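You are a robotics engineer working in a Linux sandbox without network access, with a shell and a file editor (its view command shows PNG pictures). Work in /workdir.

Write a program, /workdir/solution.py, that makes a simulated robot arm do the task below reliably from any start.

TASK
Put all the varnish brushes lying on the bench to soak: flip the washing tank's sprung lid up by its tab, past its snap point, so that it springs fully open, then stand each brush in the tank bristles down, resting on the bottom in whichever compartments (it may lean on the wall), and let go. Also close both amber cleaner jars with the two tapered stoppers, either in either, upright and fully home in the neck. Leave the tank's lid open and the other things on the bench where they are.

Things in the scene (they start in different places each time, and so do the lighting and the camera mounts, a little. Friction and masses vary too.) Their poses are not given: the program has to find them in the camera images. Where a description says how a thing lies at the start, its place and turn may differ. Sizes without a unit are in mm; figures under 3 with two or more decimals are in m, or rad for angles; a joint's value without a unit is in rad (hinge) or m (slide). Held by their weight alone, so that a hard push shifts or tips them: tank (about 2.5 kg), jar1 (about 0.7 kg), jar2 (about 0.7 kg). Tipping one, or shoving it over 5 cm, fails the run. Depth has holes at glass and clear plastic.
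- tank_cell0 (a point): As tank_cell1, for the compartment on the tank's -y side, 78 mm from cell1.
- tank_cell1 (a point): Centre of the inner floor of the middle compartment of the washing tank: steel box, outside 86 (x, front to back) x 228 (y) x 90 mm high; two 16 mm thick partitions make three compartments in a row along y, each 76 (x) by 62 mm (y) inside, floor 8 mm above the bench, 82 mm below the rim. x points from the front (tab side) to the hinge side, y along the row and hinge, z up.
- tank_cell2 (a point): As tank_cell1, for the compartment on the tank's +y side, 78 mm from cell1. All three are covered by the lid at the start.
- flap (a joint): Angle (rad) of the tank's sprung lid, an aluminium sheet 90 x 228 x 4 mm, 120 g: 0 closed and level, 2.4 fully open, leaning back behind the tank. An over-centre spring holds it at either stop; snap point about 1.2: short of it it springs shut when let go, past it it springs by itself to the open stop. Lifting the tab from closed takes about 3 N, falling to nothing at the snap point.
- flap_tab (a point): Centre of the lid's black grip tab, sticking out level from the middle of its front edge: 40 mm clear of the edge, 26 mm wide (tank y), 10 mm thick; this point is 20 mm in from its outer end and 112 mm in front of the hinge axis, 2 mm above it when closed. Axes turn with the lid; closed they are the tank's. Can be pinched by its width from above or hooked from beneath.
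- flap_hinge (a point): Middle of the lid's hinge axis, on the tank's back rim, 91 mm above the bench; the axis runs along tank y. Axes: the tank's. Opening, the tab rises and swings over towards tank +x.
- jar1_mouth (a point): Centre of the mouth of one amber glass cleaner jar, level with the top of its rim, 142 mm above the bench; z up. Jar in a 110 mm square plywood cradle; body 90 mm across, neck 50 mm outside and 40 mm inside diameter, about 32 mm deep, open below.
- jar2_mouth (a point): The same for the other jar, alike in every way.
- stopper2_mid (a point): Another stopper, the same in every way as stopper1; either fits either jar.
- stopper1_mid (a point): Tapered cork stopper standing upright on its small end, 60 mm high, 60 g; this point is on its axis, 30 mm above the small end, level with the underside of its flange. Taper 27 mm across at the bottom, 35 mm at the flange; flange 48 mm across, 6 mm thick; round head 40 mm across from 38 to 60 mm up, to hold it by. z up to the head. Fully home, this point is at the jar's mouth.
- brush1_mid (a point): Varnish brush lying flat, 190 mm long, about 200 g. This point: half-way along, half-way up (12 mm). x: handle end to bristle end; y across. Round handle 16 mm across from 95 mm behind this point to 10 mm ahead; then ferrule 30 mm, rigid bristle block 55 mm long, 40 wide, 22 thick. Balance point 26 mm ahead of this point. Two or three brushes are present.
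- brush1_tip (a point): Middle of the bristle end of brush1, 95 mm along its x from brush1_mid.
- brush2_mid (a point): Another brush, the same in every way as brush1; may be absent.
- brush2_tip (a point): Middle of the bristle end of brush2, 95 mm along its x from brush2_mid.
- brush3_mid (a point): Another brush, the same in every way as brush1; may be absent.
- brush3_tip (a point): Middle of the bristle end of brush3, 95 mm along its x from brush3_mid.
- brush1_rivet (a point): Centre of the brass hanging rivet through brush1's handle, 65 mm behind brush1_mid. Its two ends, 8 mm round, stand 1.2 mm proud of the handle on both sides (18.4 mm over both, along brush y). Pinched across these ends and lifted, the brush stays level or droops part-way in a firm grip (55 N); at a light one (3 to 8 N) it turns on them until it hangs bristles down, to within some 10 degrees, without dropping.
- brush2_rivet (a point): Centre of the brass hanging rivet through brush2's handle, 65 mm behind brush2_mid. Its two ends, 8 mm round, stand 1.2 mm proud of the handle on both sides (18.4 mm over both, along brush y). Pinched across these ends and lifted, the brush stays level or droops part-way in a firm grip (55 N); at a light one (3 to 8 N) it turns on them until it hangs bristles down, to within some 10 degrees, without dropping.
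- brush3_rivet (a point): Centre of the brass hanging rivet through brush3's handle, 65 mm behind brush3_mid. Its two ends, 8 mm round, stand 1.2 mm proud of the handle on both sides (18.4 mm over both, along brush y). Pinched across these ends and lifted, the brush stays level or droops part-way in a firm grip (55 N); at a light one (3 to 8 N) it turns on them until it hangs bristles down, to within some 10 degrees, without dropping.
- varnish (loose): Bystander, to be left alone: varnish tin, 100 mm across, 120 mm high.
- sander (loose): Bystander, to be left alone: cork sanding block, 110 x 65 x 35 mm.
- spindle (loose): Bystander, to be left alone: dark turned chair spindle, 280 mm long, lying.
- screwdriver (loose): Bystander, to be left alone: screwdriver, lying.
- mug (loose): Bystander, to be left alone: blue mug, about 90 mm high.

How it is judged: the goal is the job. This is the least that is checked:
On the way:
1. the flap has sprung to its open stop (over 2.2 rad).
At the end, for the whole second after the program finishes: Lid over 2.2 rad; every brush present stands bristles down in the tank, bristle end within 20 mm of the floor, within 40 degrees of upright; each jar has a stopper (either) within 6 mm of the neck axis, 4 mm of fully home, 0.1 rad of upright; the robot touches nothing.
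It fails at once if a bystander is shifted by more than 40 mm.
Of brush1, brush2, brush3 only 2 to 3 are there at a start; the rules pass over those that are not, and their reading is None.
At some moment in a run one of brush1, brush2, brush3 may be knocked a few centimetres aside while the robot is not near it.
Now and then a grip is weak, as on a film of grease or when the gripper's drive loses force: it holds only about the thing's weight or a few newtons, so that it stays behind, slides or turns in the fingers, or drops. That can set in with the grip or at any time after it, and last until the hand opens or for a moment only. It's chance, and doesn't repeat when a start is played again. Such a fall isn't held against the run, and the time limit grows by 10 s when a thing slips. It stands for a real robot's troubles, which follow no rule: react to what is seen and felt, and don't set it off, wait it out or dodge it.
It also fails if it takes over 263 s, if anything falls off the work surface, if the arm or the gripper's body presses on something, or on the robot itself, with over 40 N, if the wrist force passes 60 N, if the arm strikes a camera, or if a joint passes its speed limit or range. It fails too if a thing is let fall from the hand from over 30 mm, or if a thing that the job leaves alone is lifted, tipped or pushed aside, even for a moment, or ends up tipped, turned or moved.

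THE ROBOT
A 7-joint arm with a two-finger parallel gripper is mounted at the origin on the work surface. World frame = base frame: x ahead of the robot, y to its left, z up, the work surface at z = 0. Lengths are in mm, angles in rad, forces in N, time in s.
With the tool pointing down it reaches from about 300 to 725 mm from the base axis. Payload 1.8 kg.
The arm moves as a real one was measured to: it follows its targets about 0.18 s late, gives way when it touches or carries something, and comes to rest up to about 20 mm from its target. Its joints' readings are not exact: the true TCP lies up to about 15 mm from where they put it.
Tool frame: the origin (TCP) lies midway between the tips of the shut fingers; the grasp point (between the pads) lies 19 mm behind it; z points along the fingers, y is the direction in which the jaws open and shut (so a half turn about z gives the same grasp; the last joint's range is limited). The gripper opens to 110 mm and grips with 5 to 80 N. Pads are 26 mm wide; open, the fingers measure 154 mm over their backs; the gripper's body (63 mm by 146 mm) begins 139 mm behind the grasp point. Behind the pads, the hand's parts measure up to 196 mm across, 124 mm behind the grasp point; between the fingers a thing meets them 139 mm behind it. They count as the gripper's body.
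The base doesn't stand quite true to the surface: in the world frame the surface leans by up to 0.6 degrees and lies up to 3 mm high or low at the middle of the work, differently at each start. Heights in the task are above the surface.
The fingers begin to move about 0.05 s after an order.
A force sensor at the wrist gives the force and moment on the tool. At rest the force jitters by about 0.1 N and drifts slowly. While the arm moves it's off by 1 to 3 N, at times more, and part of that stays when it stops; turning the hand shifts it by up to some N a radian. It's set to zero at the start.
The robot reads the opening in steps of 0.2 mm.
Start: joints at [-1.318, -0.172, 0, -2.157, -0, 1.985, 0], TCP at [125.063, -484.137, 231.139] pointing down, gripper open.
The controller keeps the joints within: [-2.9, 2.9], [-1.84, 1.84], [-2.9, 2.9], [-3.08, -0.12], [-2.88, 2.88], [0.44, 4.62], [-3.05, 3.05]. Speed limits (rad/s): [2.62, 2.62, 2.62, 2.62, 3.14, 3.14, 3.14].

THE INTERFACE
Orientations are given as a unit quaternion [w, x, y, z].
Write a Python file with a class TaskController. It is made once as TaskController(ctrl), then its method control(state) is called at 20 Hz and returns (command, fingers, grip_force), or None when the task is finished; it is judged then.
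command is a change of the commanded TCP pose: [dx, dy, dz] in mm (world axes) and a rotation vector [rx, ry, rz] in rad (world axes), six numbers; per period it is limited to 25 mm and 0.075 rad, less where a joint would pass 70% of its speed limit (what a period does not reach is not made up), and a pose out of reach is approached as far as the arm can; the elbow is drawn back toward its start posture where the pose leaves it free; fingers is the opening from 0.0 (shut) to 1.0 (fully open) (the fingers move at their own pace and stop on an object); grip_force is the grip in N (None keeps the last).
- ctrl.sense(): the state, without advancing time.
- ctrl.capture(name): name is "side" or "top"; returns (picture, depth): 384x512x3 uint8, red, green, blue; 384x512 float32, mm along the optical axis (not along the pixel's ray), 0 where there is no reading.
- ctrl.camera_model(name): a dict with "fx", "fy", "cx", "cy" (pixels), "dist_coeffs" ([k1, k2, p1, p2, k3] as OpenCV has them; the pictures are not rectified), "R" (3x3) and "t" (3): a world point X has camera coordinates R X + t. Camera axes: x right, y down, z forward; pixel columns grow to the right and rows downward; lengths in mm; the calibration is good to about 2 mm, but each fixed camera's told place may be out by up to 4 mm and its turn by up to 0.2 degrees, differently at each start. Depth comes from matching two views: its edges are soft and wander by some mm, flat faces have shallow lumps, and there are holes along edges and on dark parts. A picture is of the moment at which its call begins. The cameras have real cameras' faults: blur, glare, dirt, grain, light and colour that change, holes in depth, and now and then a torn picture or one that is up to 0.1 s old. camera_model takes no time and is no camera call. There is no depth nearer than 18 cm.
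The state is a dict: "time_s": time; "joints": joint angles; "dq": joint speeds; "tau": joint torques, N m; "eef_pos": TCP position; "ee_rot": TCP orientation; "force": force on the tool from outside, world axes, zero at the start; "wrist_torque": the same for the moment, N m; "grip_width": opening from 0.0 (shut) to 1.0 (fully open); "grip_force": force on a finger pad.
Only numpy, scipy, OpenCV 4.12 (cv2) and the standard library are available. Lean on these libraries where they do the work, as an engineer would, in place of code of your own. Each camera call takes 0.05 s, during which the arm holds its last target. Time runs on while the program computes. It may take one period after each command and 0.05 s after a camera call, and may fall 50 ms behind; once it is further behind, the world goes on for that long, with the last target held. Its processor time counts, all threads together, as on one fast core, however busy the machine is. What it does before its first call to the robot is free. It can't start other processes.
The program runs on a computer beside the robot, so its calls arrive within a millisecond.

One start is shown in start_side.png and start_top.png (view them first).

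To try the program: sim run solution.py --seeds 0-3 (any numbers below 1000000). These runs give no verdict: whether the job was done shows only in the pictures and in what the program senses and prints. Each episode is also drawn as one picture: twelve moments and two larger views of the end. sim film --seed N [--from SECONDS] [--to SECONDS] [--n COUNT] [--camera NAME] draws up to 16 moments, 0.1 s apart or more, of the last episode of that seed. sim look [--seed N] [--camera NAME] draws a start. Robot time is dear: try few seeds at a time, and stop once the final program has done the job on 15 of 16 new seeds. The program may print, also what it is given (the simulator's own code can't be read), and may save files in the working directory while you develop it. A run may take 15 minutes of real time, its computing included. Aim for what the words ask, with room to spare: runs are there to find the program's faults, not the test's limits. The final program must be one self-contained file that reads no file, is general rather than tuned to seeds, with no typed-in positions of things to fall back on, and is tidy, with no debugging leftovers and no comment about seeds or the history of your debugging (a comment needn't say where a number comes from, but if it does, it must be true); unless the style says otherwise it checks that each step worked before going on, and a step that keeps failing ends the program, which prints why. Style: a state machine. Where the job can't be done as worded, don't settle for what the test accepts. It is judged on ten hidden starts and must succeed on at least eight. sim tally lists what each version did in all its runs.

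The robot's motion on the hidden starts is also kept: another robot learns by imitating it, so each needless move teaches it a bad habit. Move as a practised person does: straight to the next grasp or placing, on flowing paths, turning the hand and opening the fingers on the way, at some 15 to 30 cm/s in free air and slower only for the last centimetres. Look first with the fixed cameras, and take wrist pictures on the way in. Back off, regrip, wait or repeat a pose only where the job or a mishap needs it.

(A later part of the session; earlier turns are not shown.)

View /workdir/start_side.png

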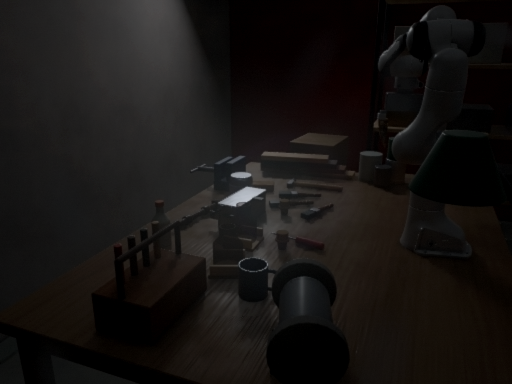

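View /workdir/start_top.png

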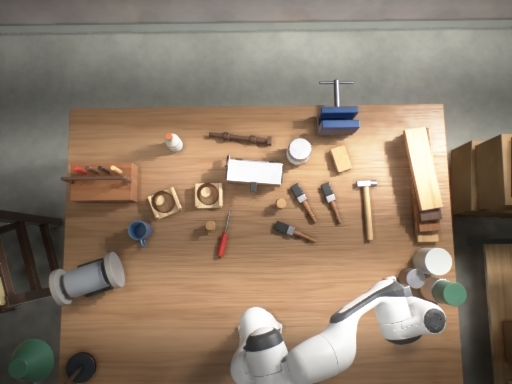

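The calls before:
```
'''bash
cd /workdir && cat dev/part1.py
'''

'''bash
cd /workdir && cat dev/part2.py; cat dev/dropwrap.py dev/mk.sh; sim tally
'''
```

```text
"""Open the washing tank, stopper the two jars and stand the brushes in the tank.

Lengths are in mm, angles in rad.  Things are found in the top camera's depth and given in
"scene" coordinates: x and y as that camera reports them, z above the bench.  The side camera
and the sense of touch tie the arm's inexact readings to those coordinates while it works.
A hand pose is (x, y, z, yaw, tilt): the TCP, the turn about the vertical, and the lean about
the jaw axis.
"""
from collections import Counter, deque, namedtuple
from functools import lru_cache

import cv2
import numpy as np
from scipy import ndimage
from scipy.optimize import least_squares, minimize
from scipy.signal import fftconvolve
from scipy.spatial import ConvexHull
from scipy.spatial.transform import Rotation
from scipy.stats import theilslopes

cv2.setNumThreads(1)

# Robot
PERIOD = 0.05
JAW_SPAN = 110.0
REACH = (285.0, 745.0)
# Per joint: link length, link offset, link twist in quarter turns (modified Denavit-Hartenberg).
LINKS = [(0, 333, 0), (0, 0, -1), (0, 316, 1), (82.5, 0, 1), (-82.5, 384, -1), (0, 0, 1), (88, 348.3, 1)]
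JOINT_LOW = np.array([-2.9, -1.84, -2.9, -3.08, -2.88, 0.44, -3.05])
JOINT_HIGH = np.array([2.9, 1.84, 2.9, -0.12, 2.88, 4.62, 3.05])
PAD_GIVE = 0.135    # mm by which a gripped thing reads narrower, per N of grip
# A spring-and-damper model of the arm under its controller, fitted to recorded motion (SI units).
JOINT_STIFFNESS = np.array([170, 41, 255, 18, 37, 35, 10.0])
JOINT_DAMPING = np.array([18.9, 7.0, 32.0, 4.4, 3.3, 3.5, 1.05])
JOINT_FRICTION = np.array([0.74, 0.98, 0.66, 0.8, 1.0, 0.75, 0.48])
TCP_STIFFNESS, TCP_DAMPING = np.repeat([280, 12.7], 3), np.repeat([29.5, 1.7], 3)
ROTOR_INERTIA = np.array([0.25, 0.2, 0.15, 0.12, 0.1, 0.07, 0.045])
ELBOW_MASS, WRIST_MASS, HAND_MASS = 4.4, 3.6, 2.0
UNBALANCED_WEIGHT, ELBOW_RETURN = 1.4, 0.7

# Things
TANK_RIM, TANK_FLOOR, CELL_PITCH = 90.0, 8.0, 78.0
HINGE_X, HINGE_Z, LID_OPEN = 47.0, 91.0, 2.4
TAB_WIDTH = 26.0
JAR_MOUTH = 142.0
STOPPER_HEAD, STOPPER_SHANK = 40.0, 30.0
RIVET_BACK, RIVET_Z, RIVET_WIDTH, RIVET_TO_TIP = 65.0, 12.0, 18.4, 160.0

UP = np.array([0.0, 0.0, 1.0])

Stopper = namedtuple("Stopper", "mid axis")    # the axis points to the head
Rivet = namedtuple("Rivet", "point yaw dip")    # of a brush: which way, and how steeply down, its bristles point


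# ---------------------------------------------------------------- geometry

def turn(angle):
    c, s = np.cos(angle), np.sin(angle)
    return np.array([[c, -s], [s, c]])


def heading(angle):
    return np.array([np.cos(angle), np.sin(angle), 0.0])


def attitude(yaw, tilt):
    """Tool orientation; a positive tilt swings the fingertips towards heading(yaw)."""
    return Rotation.from_euler("ZXY", [yaw, np.pi, tilt])


def place(points, origin, yaw):
    return Rotation.from_euler("z", yaw).apply(points) + origin


def on_brush(pose, ahead):
    """The point of a lying brush's axis that far ahead of its middle."""
    return np.r_[pose[:2], RIVET_Z] + ahead * heading(pose[2])


def kinematics(q):
    """TCP frame, and the origins and axes of the seven joints."""
    frame, origins, axes = np.eye(4), [], []
    for (a, d, twist), angle in zip(LINKS, q):
        ct, st = np.cos(twist * np.pi / 2), np.sin(twist * np.pi / 2)
        c, s = np.cos(angle), np.sin(angle)
        frame = frame @ np.array([[c, -s, 0, a], [s * ct, c * ct, -st, -d * st],
                                  [s * st, c * st, ct, d * ct], [0, 0, 0, 1]])
        origins.append(frame[:3, 3])
        axes.append(frame[:3, 2])
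    return frame, np.array(origins), np.array(axes)


def jacobian(tcp, origins, axes):
    return np.r_[np.cross(axes, tcp - origins).T / 1000, axes.T]


def joint_travel(joints, poses):
    """How far the joints turn along a list of hand poses; infinite if they near a limit or have to whirl."""
    q, travel = np.array(joints, float), 0.0
    for a, b in zip(poses, poses[1:]):
        steps = int(max(np.linalg.norm((b - a)[:3]) / 35, np.linalg.norm((b - a)[3:]) / 0.15)) + 2
        for pose in np.linspace(a, b, steps)[1:]:
            frame, origins, axes = kinematics(q)
            J = jacobian(frame[:3, 3], origins, axes)
            inverse = np.linalg.pinv(J)
            spin = (attitude(*pose[3:]) * Rotation.from_matrix(frame[:3, :3].T)).as_rotvec()
            step = inverse @ np.r_[(pose[:3] - frame[:3, 3]) / 1000, spin]
            q += step - 0.15 * ELBOW_RETURN * (np.eye(7) - inverse @ J)[:, 2] * q[2]
            travel += np.linalg.norm(step)
            if abs(step).max() > 0.4 or min((q - JOINT_LOW).min(), (JOINT_HIGH - q).min()) < 0.2:
                return np.inf
    return travel


def prism(*sections):
    """Corners of a convex solid from rectangular sections (z, half x, y from, y to)."""
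    return np.array([(sx * hx, y, z) for z, hx, y0, y1 in sections for sx in (-1, 1) for y in (y0, y1)], float)


def lathe(*sections):
    """Corners of a convex solid of revolution from sections (z, radius)."""
    return np.array([r * heading(a) + z * UP for z, r in sections for a in np.arange(16) * np.pi / 8])


def hand_solids(opening):
    """The gripper and the flange as the depth shows them: convex solids in the tool frame."""
    y = opening / 2
    finger = [prism((0, 12.3, y, y + 4.5), (-71, 11.6, y, y + 35), (-119, 12.4, y, y + 39)),
              prism((-119, 13.4, y + 10, y + 40.5), (-141, 13.4, y + 10, y + 40.5)),
              prism((-141, 11.5, y + 8, y + 33.5), (-158, 11.5, y + 8, y + 33.5))]
    body = [prism((-158, 23.5, -69, 69), (-227, 23.5, -69, 69)), lathe((-227, 30.5), (-251, 30.5)),
            lathe((-251, 41.5), (-275, 41.5))]
    return body + finger + [s * (1, -1, 1) for s in finger]


@lru_cache
def hand_skin(opening):
    """Points all over the hand, the wrist and the space that the shutting fingertips sweep, in the tool frame."""
    solids = hand_solids(opening)[3:] + [prism((0, 13, -opening / 2, opening / 2)),
                                         prism((-158, 32, -73, 73), (-227, 32, -73, 73))]
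    points = [np.linspace(s[:, None], s[None], 9).reshape(-1, 3) for s in solids]
    return np.unique(np.vstack(points + [lathe(*((z, 55) for z in range(-245, -450, -30)))]).round(), axis=0)


# What lies above the modelled part of the hand: the last link and its handgrip.
WRIST_SOLIDS = [lathe((-262, 50), (-330, 50)), place(prism((-243, 32, 30, 100), (-300, 32, 30, 100)), 0, -np.pi / 4)]
STOPPER_SOLIDS = [lathe((0, 13.5), (30, 17.5)), lathe((30, 24), (36, 24)), lathe((36, 20), (60, 20))]
JAR_SOLIDS = [lathe((110, 25), (JAR_MOUTH, 25)), lathe((60, 45), (88, 45), (110, 25))]
# The brush in a frame at its rivet: y along the rivet, z towards the bristles.
BRUSH_SOLIDS = [prism((75, 11, -20, 20), (RIVET_TO_TIP, 11, -20, 20)), lathe((-30, 8), (75, 8))]


# ---------------------------------------------------------------- cameras

class Camera:
    def __init__(self, model):
        self.R, self.t = np.asarray(model["R"], float), np.asarray(model["t"], float)
        self.K = np.array([[model["fx"], 0, model["cx"]], [0, model["fy"], model["cy"]], [0, 0, 1]])
        self.dist = np.asarray(model["dist_coeffs"], float)
        self.rvec, self.centre = cv2.Rodrigues(self.R)[0], -self.R.T @ self.t
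        v, u = np.mgrid[:384, :512].astype(np.float32)
        xy = cv2.undistortPoints(np.dstack([u, v]).reshape(-1, 1, 2), self.K, self.dist)
        self.rays = (np.dstack([xy.reshape(384, 512, 2), np.ones_like(u)]) @ self.R).astype(np.float32)

    def project(self, points):
        points = np.asarray(points, float)
        uv, _ = cv2.projectPoints(points.reshape(-1, 3), self.rvec, self.t, self.K, self.dist)
        return uv.reshape(points.shape[:-1] + (2,))

    def depth_of(self, points):
        return points @ self.R[2] + self.t[2]

    def cloud(self, depth, window=np.s_[:, :]):
        return self.centre + self.rays[window] * depth[window][..., None]

    def on_level(self, z, window=np.s_[:, :]):
        """Where each pixel's ray meets the level plane at height z."""
        rays = self.rays[window]
        return self.centre[:2] + rays[..., :2] * ((z - self.centre[2]) / rays[..., 2:])

    def footprint(self, relief, pose):
        """The pixels that a thing on the bench takes up, with a border."""
        return relief.at(relief.distance, (self.on_level(relief.level) - pose[:2]) @ turn(pose[2])) < 9

    def window(self, points, margin):
        uv = self.project(points)
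        (u0, v0), (u1, v1) = (np.clip(c, 0, (512, 384)).astype(int)
                              for c in (uv.min(0) - margin, uv.max(0) + margin + 1))
        return np.s_[v0:v1, u0:u1]

    def sight_axes(self, point):
        """Rows: across the picture, down the picture, along the line of sight."""
        along = (point - self.centre) / np.linalg.norm(point - self.centre)
        across = np.cross(self.R[1], along)
        across /= np.linalg.norm(across)
        return np.array([across, np.cross(along, across), along])


def merge_depths(depths):
    """Per-pixel median of the valid readings; NaN where no picture has one."""
    stack = np.sort(np.where(np.array(depths) > 0, depths, np.nan), axis=0)
    count = np.isfinite(stack).sum(0)[None]
    middle = [np.take_along_axis(stack, i, 0)[0] for i in (np.maximum(count - 1, 0) // 2, count // 2)]
    return (middle[0] + middle[1]) / 2


def sample(image, uv):
    return ndimage.map_coordinates(image, [uv[..., 1], uv[..., 0]], order=1, mode="nearest")


# ---------------------------------------------------------------- the view from the top

ARM_ABOVE = 225.0    # anything higher than this is the arm
CELL = 5.0
GRID = np.stack(np.meshgrid(np.arange(60, 900, CELL), np.arange(-720, 720, CELL), indexing="ij"), -1)


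class Relief:
    """How a thing looks from above: a height map in its own frame, softened like the camera's depth."""
    HALF = 160
    BORDER = 12

    def __init__(self, height, level, turns=36, edges=()):
        x, y = np.mgrid[-self.HALF:self.HALF + 1, -self.HALF:self.HALF + 1]
        sharp = height(x, y).astype(np.float32)
        self.level, self.top = level, sharp.max()
        self.height = cv2.GaussianBlur(sharp, (0, 0), 4.5)
        self.distance = ndimage.distance_transform_edt(sharp <= 0)
        self.radius = np.hypot(x, y)[sharp > 0].max() + self.BORDER
        n = int(self.radius / CELL)
        cells = np.stack(np.mgrid[-n:n + 1, -n:n + 1], -1) * CELL
        self.angles, kernels = np.arange(turns) * 2 * np.pi / turns, []
        for angle in self.angles:
            local = cells @ turn(angle)
            model = self.at(self.height, local)
            kernel = (2 * model - self.top) * (self.at(self.distance, local) < self.BORDER)
            kernels.append(kernel[::-1, ::-1] / (model ** 2).sum())
        self.kernels = np.array(kernels, np.float32)
        # Sharp colour edges, as points with their normals.
        self.edge_points = np.array([p for a, b in edges for p in np.linspace(a, b, 14)[1:-1]])
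        self.edge_normals = np.array([np.subtract(b, a)[[1, 0, 2]] * (1, -1, 0) / np.linalg.norm(np.subtract(b, a))
                                      for a, b in edges for _ in range(12)])

    def at(self, field, xy):
        return sample(field, xy[..., ::-1] + self.HALF)


def strip(x, y, x0, x1, width):
    return (x >= x0) & (x <= x1) & (abs(y) <= width / 2)


def rod(x, y, x0, x1, radius, axis_z):
    return strip(x, y, x0, x1, 2 * radius) * (axis_z + np.sqrt(np.maximum(radius ** 2 - y ** 2, 0)))


def fallen_stopper(slope):
    """Height map of a stopper on its side, the head towards +x and raised by a slope."""
    def height(x, y):
        radius = np.select([abs(x) > 30, x < 0, x <= 6], [0, 17.5 + x * 4 / 30, 24], 20)
        return (abs(y) < radius) * (24 + slope * (x - 3) + np.sqrt(np.maximum(radius ** 2 - y ** 2, 0)))
    return height


def outline(x0, x1, width, z):
    corners = [(x0, -width / 2, z), (x1, -width / 2, z), (x1, width / 2, z), (x0, width / 2, z)]
    return list(zip(corners, corners[1:] + corners[:1]))


LID = Relief(lambda x, y: 93 * (strip(x, y, -45, 45, 228) | strip(x, y, -85, 0, TAB_WIDTH)), 85,
             edges=outline(-45, 45, 228, 94))
STOPPER = Relief(lambda x, y: np.where(np.hypot(x, y) <= 20, 60, 36 * (np.hypot(x, y) <= 24)), 48, turns=1)
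# A fallen stopper rests on its flange alone, or on the flange and either end.
FALLEN_STOPPERS = {slope: Relief(fallen_stopper(slope), 32, turns=16) for slope in (-0.16, 0.0, 0.33)}
BRUSH = Relief(lambda x, y: np.maximum(23 * strip(x, y, 10, 95, 40), rod(x, y, -95, 10, 8, RIVET_Z)), 18,
               edges=outline(40, 95, 40, 22))


class TopView:
    """Heights above the bench, and colours, from a few pictures of the top camera."""

    def __init__(self, camera, pictures, bench=None):
        self.camera = camera
        self.colour = cv2.GaussianBlur(np.mean([p[0] for p in pictures], 0, dtype=np.float32), (0, 0), 0.6)
        self.depth = merge_depths([p[1] for p in pictures])
        self.z = camera.centre[2] + camera.rays[..., 2] * self.depth
        self.bench = self.fit_bench() if bench is None else bench
        valid = np.isfinite(self.z)
        total, weight = (cv2.GaussianBlur(a.astype(np.float32), (3, 3), 0.7)
                         for a in (np.nan_to_num(self.z - self.bench), valid))
        self.height = np.where(valid, total / np.maximum(weight, 1e-3), np.nan)

    def fit_bench(self):
        xy = self.camera.on_level(0)
        terms = np.dstack([np.ones_like(self.z), xy])
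        near = (abs(xy[..., 0] - 480) < 330) & (abs(xy[..., 1]) < 560)
        bench = np.nanmedian(self.z[near])
        for tolerance in (12, 8, 6):
            flat = near & (abs(self.z - bench) < tolerance)
            bench = terms @ np.linalg.lstsq(terms[flat][::7], self.z[flat][::7], rcond=None)[0]
        return bench.astype(np.float32)

    def plan(self, level):
        """The heights on GRID, true to scale for things at the given level."""
        coarse = self.camera.project(np.dstack([GRID[::4, ::4], np.full(GRID[::4, ::4].shape[:2], level)]))
        index = np.mgrid[:GRID.shape[0], :GRID.shape[1]].astype(np.float32) / 4
        uv = cv2.remap(coarse.astype(np.float32), index[1], index[0], cv2.INTER_LINEAR,
                       borderMode=cv2.BORDER_REPLICATE)
        return cv2.remap(np.nan_to_num(self.height).astype(np.float32), uv, None, cv2.INTER_LINEAR)

    def candidates(self, relief, count):
        """The best coarse matches (x, y, yaw) of a relief within reach."""
        plan = self.plan(relief.level)
        plan = np.where(plan > 1.4 * relief.top + 6, 0, plan.clip(0, relief.top))
        allowed = abs(np.linalg.norm(GRID, axis=-1) - np.mean(REACH)) < np.ptp(REACH) / 2 + 20
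        half = relief.kernels.shape[1] // 2
        scores = fftconvolve(plan[None], relief.kernels, axes=(1, 2))[:, half:-half, half:-half]
        best = scores.max(0) * allowed
        found = []
        while len(found) < count and best.max() > 0.3:
            i, j = np.unravel_index(best.argmax(), best.shape)
< truncated lines 321-354 >
...= np.c_[normals[:, :2], np.cross(points - arm, normals)[:, 2] / 100]
        rows = np.arange(len(points))

        def cost(move):
            return 0.003 * move @ move - sample(contrast, np.c_[(rates @ move + 8) * 2, rows]).mean()

        move = minimize(cost, np.zeros(3), method="Nelder-Mead",
                        options={"initial_simplex": np.r_[np.zeros((1, 3)), 1.5 * np.eye(3)], "xatol": 0.1}).x
        return np.r_[arm[:2] + move[:2] + turn(move[2] / 100) @ (centre - arm)[:2], pose[2] + move[2] / 100]

    def red(self, pose, local_points):
        uv = self.camera.project(place(local_points, np.r_[pose[:2], 0], pose[2]))
        return np.median(sample(self.colour[..., 0], uv))

    def tank(self):
        """Pose of the tank, if its lid is shut."""
        fits = [self.fit(LID, pose) for pose in self.candidates(LID, 1)]
        return self.snap(LID, fits[0][0]) if fits and fits[0][1] < 11 else None

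    def stoppers(self, fallen_too=False):
        """The stoppers on the bench, the best match first."""
        fits = []
        for slope, relief in [(None, STOPPER)] + list(FALLEN_STOPPERS.items()) * fallen_too:
            for start in self.candidates(relief, 4):
                for flip in ([0] if slope is None else [0, np.pi]):
                    pose, misfit, in_view = self.fit(relief, start + (0, 0, flip))
                    if in_view < 0.7 or misfit > (5.5 if slope is None else 4.0):
                        continue
                    if slope is None:
                        fits.append((misfit, Stopper(np.r_[pose[:2], STOPPER_SHANK], UP)))
                    else:
                        axis = np.cos(slope) * heading(pose[2]) + np.sin(slope) * UP
                        fits.append((misfit, Stopper(np.r_[pose[:2], 24 - 3 * slope], axis)))
        found = []
        for _, stopper in sorted(fits, key=lambda f: f[0]):
            if all(np.linalg.norm(stopper.mid - s.mid) > 38 for s in found):
                found.append(stopper)
        return found

    def has_dark_bristles(self, pose):
        bristles = self.red(pose, [(x, y, 22) for x in range(50, 90, 6) for y in (-10, 0, 10)])
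        ferrule = self.red(pose, [(x, y, 22) for x in (18, 25, 32) for y in (-10, 0, 10)])
        bench = self.red(pose, [(x, y, 0) for x in range(-60, 100, 10) for y in (-40, 40)])
        return bristles < 0.89 * min(ferrule, bench)

    def brushes(self):
        """Poses of the brushes lying on the bench, the best match first."""
        found = []
        fits = [self.fit(BRUSH, pose) for pose in self.candidates(BRUSH, 9) if self.has_dark_bristles(pose)]
        for pose, misfit, in_view in sorted(fits, key=lambda f: f[1]):
            apart = all(np.linalg.norm(on_brush(pose, 52) - on_brush(p, 52)) > 36 for p in found)
            if misfit < 4.3 and in_view > 0.7 and apart:
                found.append(self.snap(BRUSH, pose))
        return found

    def stray_brush(self, unexplained):
        """The rivet of a brush that stands, leans or lies askew, from the largest patch of pixels not accounted for.

        The yaw is None if the brush stands upright.
        """
        labels, count = ndimage.label(ndimage.binary_closing(unexplained & self.in_view(), iterations=2))
        if count == 0:
            return None
        patch = (labels == np.bincount(labels.ravel())[1:].argmax() + 1) & unexplained & self.in_view()
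        if patch.sum() < 25:
            return None
        xy, z = self.camera.cloud(self.depth)[patch][:, :2], (self.z - self.bench)[patch]
        centre = xy.mean(0)
        direction = np.linalg.svd(xy - centre, full_matrices=False)[2][0]
        along = (xy - centre) @ direction
        if z.max() > 150 and np.ptp(along) < 75:
            return Rivet(np.r_[xy[z > z.max() - 35].mean(0), RIVET_TO_TIP], None, np.pi / 2)
        if np.ptp(along) < 70:
            return None
        red = self.colour[..., 0][patch]
        if red[along > along.max() - 35].mean() > red[along < along.min() + 35].mean():
            direction, along = -direction, -along
        # The ridge of the patch is the brush's upper side.
        steps = along // 10
        ridge = np.array([np.flatnonzero(steps == s)[z[steps == s].argmax()] for s in np.unique(steps)[1:-1]])
        slope, level = theilslopes(z[ridge], along[ridge], method="joint")[:2]
        dip = -np.arctan(slope)
        at = along.min() + 2 + 30 * np.cos(dip)
        point = np.r_[centre + at * direction, max(level + slope * at - 8, RIVET_Z)]
        return Rivet(point, np.arctan2(direction[1], direction[0]), dip)

    def in_view(self):
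        """The pixels that show the bench and what is on it, and not the arm."""
        return np.isfinite(self.height) & ~ndimage.binary_dilation(self.height > ARM_ABOVE, iterations=6)

    def changed(self, earlier, point, radius):
        """Whether low things near a point lie otherwise than in an earlier map of heights."""
        window = self.camera.window(lathe((12, radius)) + np.r_[point[:2], 0], 0)
        near = np.linalg.norm(self.camera.on_level(12, window) - point[:2], axis=-1) < radius
        tall = ndimage.binary_dilation(np.fmax(self.height[window], earlier[window]) > 45, iterations=4)
        differs = ndimage.binary_opening(abs(self.height[window] - earlier[window]) > 10, np.ones((2, 2)))
        return np.sum(differs & near & ~tall) > 14

    def height_at(self, point):
        u, v = self.camera.project(point).round().astype(int)
        return np.median(np.nan_to_num(self.height[v - 1:v + 2, u - 1:u + 2]))

    def jars(self):
        """Glass gives no depth, so a jar is a round hole as wide as its body."""
        blobs = ndimage.binary_opening(ndimage.binary_fill_holes(np.isnan(self.depth)), iterations=3)
        labels, count = ndimage.label(blobs)
        xy, found = self.camera.on_level(52), []
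        for i in range(1, count + 1):
            points = xy[labels == i]
            centre = points.mean(0)
            spread = 2 * np.sqrt(np.linalg.eigvalsh(np.cov(points.T)))
            if 40 < spread[0] and spread[1] < 58 and REACH[0] < np.linalg.norm(centre) < REACH[1] + 20:
                found.append(centre)
        return found


# ---------------------------------------------------------------- the view from the side

def silhouette(camera, solids, window, margin=0):
    """Share of each pixel of a window, grown by a margin, that the solids cover."""
    origin = np.array([window[1].start, window[0].start]) - margin
    size = np.array([window[1].stop, window[0].stop]) + margin - origin
    image = np.zeros(size[::-1] * 4, np.uint8)
    if len(solids):
        corners = (((camera.project(np.vstack(solids)) - origin + 0.5) * 4 - 0.5) * 16).round().astype(np.int32)
        for part in np.split(corners, np.cumsum([len(s) for s in solids])[:-1]):
            cv2.fillConvexPoly(image, cv2.convexHull(part), 255, shift=4)
    return cv2.resize(image, tuple(map(int, size)), interpolation=cv2.INTER_AREA).astype(np.float32) / 255


def match_silhouette(camera, solids, window, seen, known, search):
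    """Sideways and vertical shift of the solids that best explains a mask, and the overlap then."""
    model = silhouette(camera, solids, window, search)
    seen, known = seen.astype(np.float32), known.astype(np.float32)
    soft_model, soft_seen = cv2.GaussianBlur(model, (0, 0), 0.8), cv2.GaussianBlur(seen, (0, 0), 0.8)
    cost = (fftconvolve(soft_model ** 2, known[::-1, ::-1], "valid")
            - 2 * fftconvolve(soft_model, (known * soft_seen)[::-1, ::-1], "valid"))
    i, j = np.unravel_index(cost.argmin(), cost.shape)
    if min(i, j) == 0 or max(i, j) == 2 * search:
        return np.zeros(3), 0.0
    fine = [(a - c) / (2 * max(a - 2 * b + c, 1e-6)) for a, b, c in (cost[i, j - 1:j + 2], cost[i - 1:i + 2, j])]
    pixels = search - np.array([j, i]) - fine
    model = model[i:i + seen.shape[0], j:j + seen.shape[1]]
    if (known * model).sum() < 0.35 * model.sum():
        return np.zeros(3), 0.0
    overlap = (known * np.minimum(model, seen)).sum() / (known * np.maximum(model, seen)).sum()
    return pixels / np.diag(camera.K)[:2] * camera.depth_of(np.vstack(solids).mean(0)) @ camera.R[:2], overlap


def locate(camera, depth, solids, ignore=(), search=7, slack=22.0):
    """How far from where they are expected convex solids are seen in a depth picture; None if they are not."""
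    corners = np.vstack(solids)
    centre = corners.mean(0)
    window = camera.window(corners, search)
    if min(depth[window].shape) < 2 * search:
        return None
    points, rays, measured = camera.cloud(depth, window), camera.rays[window], depth[window]
    faces = [np.unique(ConvexHull(solid).equations.round(6), axis=0) for solid in solids]
    hidden = (measured > 0) & (measured < camera.depth_of(corners).min() - slack - 10)
    hidden = ndimage.binary_dilation(hidden, iterations=2) | (silhouette(camera, ignore, window) > 0)
    shift = np.zeros(3)
    for tolerance in (slack, 20.0):
        moved = (points - shift).reshape(-1, 3).T
        outside = np.min([(f[:, :3] @ moved + f[:, 3:]).max(0) for f in faces], 0).reshape(measured.shape)
        seen = (measured > 0) & (outside < tolerance) & (points[..., 2] > 10)
        filled = seen | (ndimage.binary_fill_holes(seen) & ~(measured > 0)
                         & (silhouette(camera, [s + shift for s in solids], window) > 0.5))
        grown = (1.0 * filled + ndimage.binary_dilation(filled)) / 2    # edges lose about half a pixel to holes
        shift, overlap = match_silhouette(camera, solids, window, grown, ~hidden, search)
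        inner = ndimage.binary_erosion(filled, iterations=2) & seen & ~hidden
        front = np.full(inner.sum(), np.inf)
        for f in faces:
            rate = rays[inner] @ f[:, :3].T
            crossing = -((camera.centre - shift) @ f[:, :3].T + f[:, 3]) / np.where(rate == 0, 1e-9, rate)
            enter, leave = np.where(rate < 0, crossing, 0).max(1), np.where(rate >= 0, crossing, np.inf).min(1)
            front = np.minimum(front, np.where(enter < leave, enter, np.inf))
        gaps = (measured[inner] - front)[np.isfinite(front)]
        if overlap < 0.4 or len(gaps) < 8:
            return None
        shift = shift + np.median(gaps) * (centre - camera.centre) / camera.depth_of(centre)
    return shift if overlap > 0.6 else None


def locate_swing(camera, depth, rivet, rotation, ignore):
    """The angle about the jaw axis, from the fingers' direction, at which a brush hangs; None if it is not seen."""
    window = camera.window(rivet + lathe((-170, 170), (30, 170)), 0)
    points = camera.cloud(depth, window)[depth[window] > 0]
    x, y, z = rotation.inv().apply(points[points[:, 2] > 10] - rivet).T
    near = (abs(y) < 32) & (abs(np.hypot(x, z) - 75) < 40) & (z > -20)
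    if near.sum() < 15:
        return None
    swing = np.median(np.arctan2(x, z)[near])
    frame = rotation * Rotation.from_euler("y", swing)
    block, handle = (frame.apply(s) + rivet for s in BRUSH_SOLIDS)
    shift = locate(camera, depth, [block], [handle] + ignore, search=10, slack=28.0)
    return swing if shift is None else swing + frame.inv().apply(shift)[0] / 118


def locate_jar(camera, depth, jar, other):
    """Like locate, for a jar's outline in the holes of the depth; says nothing about range."""
    solids = [s + np.r_[jar, 0] for s in JAR_SOLIDS]
    window = camera.window(np.vstack(solids), 6)
    ignore = [s + np.r_[other, 0] for s in JAR_SOLIDS] + [lathe((0, 45), (60, 45)) + np.r_[p, 0] for p in (jar, other)]
    hidden = ndimage.binary_dilation(silhouette(camera, ignore, window) > 0, iterations=3)
    shift, overlap = match_silhouette(camera, solids, window, np.isnan(depth[window]), ~hidden, 6)
    return shift if overlap > 0.8 else None


# ---------------------------------------------------------------- hand-eye calibration

class Calibration:
    """Kalman filter on the small constant errors of the joints' readings, the cameras and the bench."""
    JOINTS, TOP, SIDE, BENCH = slice(0, 7), slice(7, 14), slice(14, 21), slice(21, 24)

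    def __init__(self, top, side):
        self.top, self.side = top, side
        camera = [2.5] * 3 + [0.002] * 3 + [0.004]    # place, turn, depth scale
        self.covariance = np.diag(np.r_[[0.007] * 7, camera, camera, 2.0, 0.006, 0.006] ** 2)
        self.errors = np.zeros(24)

    def camera_rows(self, camera, point):
        """A point as a camera reports it, less the true point."""
        rows, arm = np.zeros((3, 24)), point - camera.centre
        rows[:, self.TOP if camera is self.top else self.SIDE] = np.c_[np.eye(3), np.cross(np.eye(3), arm).T, arm]
        return rows

    def bench_row(self, point):
        row = np.zeros(24)
        row[self.BENCH] = 1, point[0] - 500, point[1]
        return row

    def scene_rows(self, point):
        """The true point, less the point in scene coordinates."""
        top, bench, ray = self.camera_rows(self.top, point), self.bench_row(point), point - self.top.centre
        return np.vstack([np.outer(ray[:2] / ray[2], bench + top[2]) - top[:2], bench])

    def arm_rows(self, joints, point):
        """A true point of the hand, less where the joints' readings put it."""
        _, origins, axes = kinematics(joints)
        rows = np.zeros((3, 24))
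        rows[:, self.JOINTS] = np.cross(axes, point - origins).T
        return rows

    def update(self, rows, values, sigmas):
        rows = np.atleast_2d(rows)
        surprise = np.atleast_1d(values) - rows @ self.errors
        spread = rows @ self.covariance @ rows.T + np.diag(np.atleast_1d(sigmas) ** 2)
        if surprise @ np.linalg.solve(spread, surprise) < 9 + 3 * len(rows):
            gain = self.covariance @ rows.T @ np.linalg.inv(spread)
            self.errors += gain @ surprise
            self.covariance -= gain @ rows @ self.covariance

    def saw_bench(self, camera, point):
        self.update(self.bench_row(point) + self.camera_rows(camera, point)[2], point[2], 2.5)

    def saw_thing(self, point, shift, sigmas):
        axes = self.side.sight_axes(point)
        self.update(axes @ (self.scene_rows(point) + self.camera_rows(self.side, point)), axes @ shift, sigmas)

    def hand_in_side(self, joints, point):
        return self.arm_rows(joints, point) + self.camera_rows(self.side, point)

    def saw_hand(self, joints, point, shift, sigmas):
        axes = self.side.sight_axes(point)
        self.update(axes @ self.hand_in_side(joints, point), axes @ shift, sigmas)

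    def hand_in_scene(self, joints, point):
        return self.arm_rows(joints, point) - self.scene_rows(point)

    def touched(self, joints, tcp, direction, point, sigma):
        """Along a direction, the TCP is level with a point of the scene."""
        self.update(direction @ self.hand_in_scene(joints, tcp), direction @ (point - tcp), sigma)

    def thing_in_side(self, point):
        return (self.scene_rows(point) + self.camera_rows(self.side, point)) @ self.errors
```

```text


# ---------------------------------------------------------------- obstacles and routes

class Obstacles:
    """Height of whatever stands on each cell of GRID."""

    def __init__(self, heights):
        self.heights = heights

    def cells(self, points):
        index = np.round((points[..., :2] - GRID[0, 0]) / CELL).astype(int)
        return tuple(np.moveaxis(np.clip(index, 0, np.array(GRID.shape[:2]) - 1), -1, 0))

    def refresh(self, view):
        """Takes over all that a view shows; what the arm hides stays as it was."""
        valid = view.in_view()
        points = np.c_[view.camera.cloud(view.depth)[valid][:, :2], view.height[valid]]
        fresh = np.full_like(self.heights, -np.inf)
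        np.maximum.at(fresh, self.cells(points), points[:, 2])
        seen = np.isfinite(fresh)
        self.heights[seen] = np.where(fresh[seen] > 12, fresh[seen], 0)

    def add(self, points):
        np.maximum.at(self.heights, self.cells(points), points[:, 2])

    def add_post(self, centre, radius, height):
        inside = np.linalg.norm(GRID - centre[:2], axis=-1) < radius
        self.heights[inside] = np.maximum(self.heights[inside], height)

    def without(self, start, end, radius):
        """A copy that leaves out a thing lying along a line."""
        along = (end - start)[:2]
        share = np.clip((GRID - start[:2]) @ along / max(along @ along, 1e-6), 0, 1)
        outside = np.linalg.norm(GRID - start[:2] - share[..., None] * along, axis=-1) >= radius
        return Obstacles(self.heights * outside)

    def highest(self, points, radius):
        disc = np.mgrid[-radius:radius + 1:CELL, -radius:radius + 1:CELL].reshape(2, -1).T
        disc = disc[np.linalg.norm(disc, axis=1) <= radius]
        return self.heights[self.cells(points[:, None, :2] + disc)].max(1)

    def clearance(self, pose, opening):
        """Sideways room between the hand at a pose and the things around it; negative if they overlap."""
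        points = attitude(*pose[3:]).apply(hand_skin(opening)) + pose[:3]
        (i0, i1), (j0, j1) = self.cells(np.array([points.min(0) - 25, points.max(0) + 25]))
        heights, index = self.heights[i0:i1 + 1, j0:j1 + 1], (points[:, :2] - GRID[i0, j0]) / CELL
        levels, room = points[:, 2].clip(0) // 8 * 8, 25.0
        for level in np.unique(levels[levels < heights.max()]):
            free = (heights <= level).astype(np.uint8)
            distance = cv2.distanceTransform(free, cv2.DIST_L2, 3) - cv2.distanceTransform(1 - free, cv2.DIST_L2, 3)
            room = min(room, CELL * sample(distance, index[levels == level, ::-1]).min() - 2)
        return room

    def route(self, start, goal, hang):
        """The lowest arch of poses from above start to above goal, with a load reaching hang below the TCP."""
        length = np.linalg.norm((goal - start)[:2])
        share = np.linspace(0, 1, int(length / 12) + 2)
        poses = start + share[:, None] * (goal - start)
        lean = -np.sin(poses[:, 4:]) * np.c_[np.cos(poses[:, 3]), np.sin(poses[:, 3])]
        needed = np.max([self.highest(poses, 48) + hang]
                        + [self.highest(poses[:, :2] + up * lean, radius) - up * np.cos(poses[:, 4])
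                           for up, radius in ((60, 72), (140, 100), (240, 70))], 0) + 25
        poses[:, 2] = np.maximum(poses[:, 2], needed)
        outline_points = np.r_[np.c_[share, poses[:, 2]], [[0, -1e3], [1, -1e3]]]
        return list(poses[sorted(i for i in ConvexHull(outline_points).vertices if i < len(poses))])


# ---------------------------------------------------------------- motion

class Arm:
    """Follows waypoints with rounded corners, leading the soft arm by as much as it is going to give."""
    WINDOW = np.hanning(13)[1:-1] / np.hanning(13).sum()
    TURN_RATE = 1.0
    PULL, TRIM_GAIN, STICTION = 4.0, 1.0, 0.015    # 1/s, 1/s, rad/s
    LATE = 2.5    # periods
    GIVE_RATE, GIVE_FROM = 6.0, 1.5    # mm/s per N, beyond so many N

    def __init__(self, state, calibration):
        self.calibration = calibration
        self.sent_position = np.array(state["eef_pos"], float)
        self.sent_rotation = Rotation.from_quat(state["ee_rot"], scalar_first=True)
        self.trim, self.offset = np.zeros(6), np.zeros(3)
        self.give = np.zeros((0, 3))    # directions in which the hand yields to force
        self.opening, self.grip = state["grip_width"] * JAW_SPAN, 20.0
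        self.forces, self.force_zero = deque(maxlen=5), np.zeros(3)
        self.time = state["time_s"] - PERIOD
        self.sense(state)
        x_axis = self.sent_rotation.apply([1, 0, 0])
        self.restart(np.r_[self.position, np.arctan2(x_axis[1], x_axis[0]), 0])

    def sense(self, state):
        self.state, tcp = state, np.asarray(state["eef_pos"], float)
        self.rotation = Rotation.from_quat(state["ee_rot"], scalar_first=True)
        self.width = state["grip_width"] * JAW_SPAN + PAD_GIVE * state["grip_force"]
        offset = self.calibration.hand_in_scene(state["joints"], tcp) @ self.calibration.errors
        self.offset += 0.35 * (offset - self.offset)
        self.position = tcp + self.offset
        _, origins, axes = kinematics(state["joints"])
        self.jacobian = jacobian(tcp, origins, axes)
        self.inertia = np.diag(ROTOR_INERTIA)
        for mass, point, joints in ((ELBOW_MASS, origins[3], 3), (WRIST_MASS, origins[5], 4),
                                    (HAND_MASS, tcp - 230 * axes[6], 6)):
            lever = np.cross(axes[:joints], point - origins[:joints]) / 1000
            self.inertia[:joints, :joints] += mass * lever @ lever.T
        self.velocity = 1000 * self.jacobian[:3] @ state["dq"]
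        self.forces.append(np.asarray(state["force"], float))
        self.force = self.forces[-1] - self.force_zero

    def zero_force(self):
        self.force_zero = np.median(self.forces, 0)
        self.force = self.forces[-1] - self.force_zero

    def restart(self, pose):
        self.lead, self.waypoints = pose.copy(), deque()
        self.leads = deque([pose.copy()] * len(self.WINDOW), maxlen=len(self.WINDOW))
        self.references = deque([pose.copy()] * 6, maxlen=6)

    def halt(self):
        """Stops where the hand is."""
        self.restart(np.r_[self.position, self.references[-4][3:]])

    def stiffen(self):
        """Stops giving way, and keeps the place that the hand has been pushed to."""
        self.trim[:3] -= self.trim[:3] @ self.give.T @ self.give
        self.give = np.zeros((0, 3))
        self.halt()

    def shift_to_calibration(self):
        """Takes on a changed calibration at once, without moving the hand."""
        tcp = np.asarray(self.state["eef_pos"], float)
        self.offset = self.calibration.hand_in_scene(self.state["joints"], tcp) @ self.calibration.errors
        self.position = tcp + self.offset
        self.halt()

    def go(self, poses, speed):
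        self.waypoints.extend((np.array(pose, float), speed) for pose in poses)

    @property
    def goal(self):
        return (self.waypoints[-1][0] if self.waypoints else self.lead).copy()

    @property
    def arrived(self):
        return not self.waypoints and abs(self.references[-3] - self.lead).max() < 0.3

    @property
    def pace(self):
        return np.linalg.norm((self.references[-1] - self.references[-2])[:3]) / PERIOD

    def advance(self):
        time_left = PERIOD
        while self.waypoints and time_left > 0:
            pose, speed = self.waypoints[0]
            step = pose - self.lead
            needed = max(np.linalg.norm(step[:3]) / speed, np.linalg.norm(step[3:]) / self.TURN_RATE, 1e-9)
            self.lead = self.lead + step * min(time_left / needed, 1)
            if needed <= time_left:
                self.waypoints.popleft()
            time_left -= needed
        self.leads.append(self.lead)
        self.references.append(self.WINDOW @ np.array(self.leads))

    def lead_for(self, velocity, acceleration):
        """How far ahead of the TCP its target must be for a motion (m and rad, world axes)."""
        J, inverse = self.jacobian, np.linalg.pinv(self.jacobian)
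        speeds = inverse @ velocity
        elbow = -ELBOW_RETURN * (np.eye(7) - inverse @ J)[:, 2] * self.state["joints"][2]
        torque = (self.inertia @ inverse @ acceleration + JOINT_DAMPING * speeds + J.T @ (TCP_DAMPING * velocity)
                  + JOINT_FRICTION * np.clip((speeds + elbow) / self.STICTION, -1, 1) + J[2] * UNBALANCED_WEIGHT)
        return J @ np.linalg.solve(np.diag(JOINT_STIFFNESS) + J.T * TCP_STIFFNESS @ J, torque)

    def command(self, now):
        periods = int(np.clip(round((now - self.time) / PERIOD), 1, 2))
        self.time = now
        late, blend = divmod(self.LATE, 1)
        due = (1 - blend) * self.references[-1 - int(late)] + blend * self.references[-2 - int(late)]
        for _ in range(periods):
            self.advance()
        error = np.r_[due[:3] - self.position, (attitude(*due[3:]) * self.rotation.inv()).as_rotvec()]
        error[:3] -= error[:3] @ self.give.T @ self.give
        push = self.give @ self.force
        self.trim += self.TRIM_GAIN * periods * PERIOD * error
        self.trim[:3] += self.GIVE_RATE * PERIOD * (push - push.clip(-self.GIVE_FROM, self.GIVE_FROM)) @ self.give
        self.trim = self.trim.clip([-25] * 3 + [-0.05] * 3, [25] * 3 + [0.05] * 3)

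        before, reference, after = list(self.references)[-3:]
        metric = np.r_[[1e-3] * 3, [1] * 3]
        twist = np.zeros((6, 5))
        twist[:3, :3], twist[3:, 3], twist[3:, 4] = 1e-3 * np.eye(3), UP, -heading(reference[3] + np.pi / 2)
        ahead = self.trim + self.lead_for(twist @ (after - before) / (2 * PERIOD) + self.PULL * metric * error,
                                          twist @ (after - 2 * reference + before) / PERIOD ** 2) / metric
        rotation = Rotation.from_rotvec(ahead[3:]) * attitude(*reference[3:])
        step = np.r_[reference[:3] - self.offset + ahead[:3] - self.sent_position,
                     (rotation * self.sent_rotation.inv()).as_rotvec()]
        # What the controller would cut off is kept for the next period.
        joint_speed = abs(np.linalg.pinv(self.jacobian) @ (metric * step)).max() / PERIOD
        step /= max(1, np.linalg.norm(step[:3]) / 24.9, np.linalg.norm(step[3:]) / 0.0745, joint_speed / 1.5)
        self.sent_position = self.sent_position + step[:3]
        self.sent_rotation = Rotation.from_rotvec(step[3:]) * self.sent_rotation
        return step, self.opening / JAW_SPAN, self.grip



_B2 = TaskController
class TaskController(_B2):
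    todo = None
    def control(s, st):
        r = _B2.control(s, st)
        if s.todo is None:
            g = np.random.default_rng(int(s.key.split('_')[1])); s.todo = {'stopper': g.uniform(60, 170), 'brush': g.uniform(150, 330)}; s.todo = {'brush': s.todo['brush']} if s.key == '21_6047' else {'brush': g.uniform(260, 400), 'stopper': g.uniform(170, 300), 'tab': 80}; s.until = 0
        if r and s.hold and s.hold.carried > s.todo.get(s.hold.name, 1e9):
            del s.todo[s.hold.name]; s.until = st['time_s'] + .3; s.w = st['grip_width'] + .08; print('   DROP', s.hold.name, st['time_s'], s.arm.position.round())
        if r and st['time_s'] < s.until: r = (r[0], s.w, r[2])
        return r
cd /workdir; cat dev/part1.py dev/part2.py dev/part3.py > dev/full.py; grep -v 'DBG' dev/full.py > solution.py; cat dev/full.py dev/logwrap.py > dev/dbg.py
cat dev/dbg.py dev/dropwrap.py > dev/drop.py
version 1, dev/probe.py: 12 runs, on seeds 0-11; peak wrist force 0 N, highest fall 0 mm, largest shift of a thing to be left alone 0 mm
version 2, dev/explore.py: 1 runs, on seeds 0; peak wrist force 1 N, highest fall 0 mm, largest shift of a thing to be left alone 0 mm
version 3, dev/explore.py: 2 runs, on seeds 0-1; peak wrist force 1 N, highest fall 0 mm, largest shift of a thing to be left alone 0 mm
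version 4, dev/dbg.py: 1 runs, on seeds 0; peak wrist force 8 N, highest fall 0 mm, largest shift of a thing to be left alone 0 mm
version 5, dev/dbg.py: 2 runs, on seeds 0-1; peak wrist force 7 N, highest fall 0 mm, largest shift of a thing to be left alone 0 mm
version 6, dev/dbg.py: 4 runs, on seeds 1-4; peak wrist force 10 N, highest fall 0 mm, largest shift of a thing to be left alone 0 mm
version 7, dev/drop.py: 2 runs, on seeds 5-6; peak wrist force 15 N, highest fall 81 mm, largest shift of a thing to be left alone 24 mm
version 8, dev/drop.py: 4 runs, on seeds 6-9; peak wrist force 24 N, highest fall 82 mm, largest shift of a thing to be left alone 0 mm
The program as it stands hasn't run.
```

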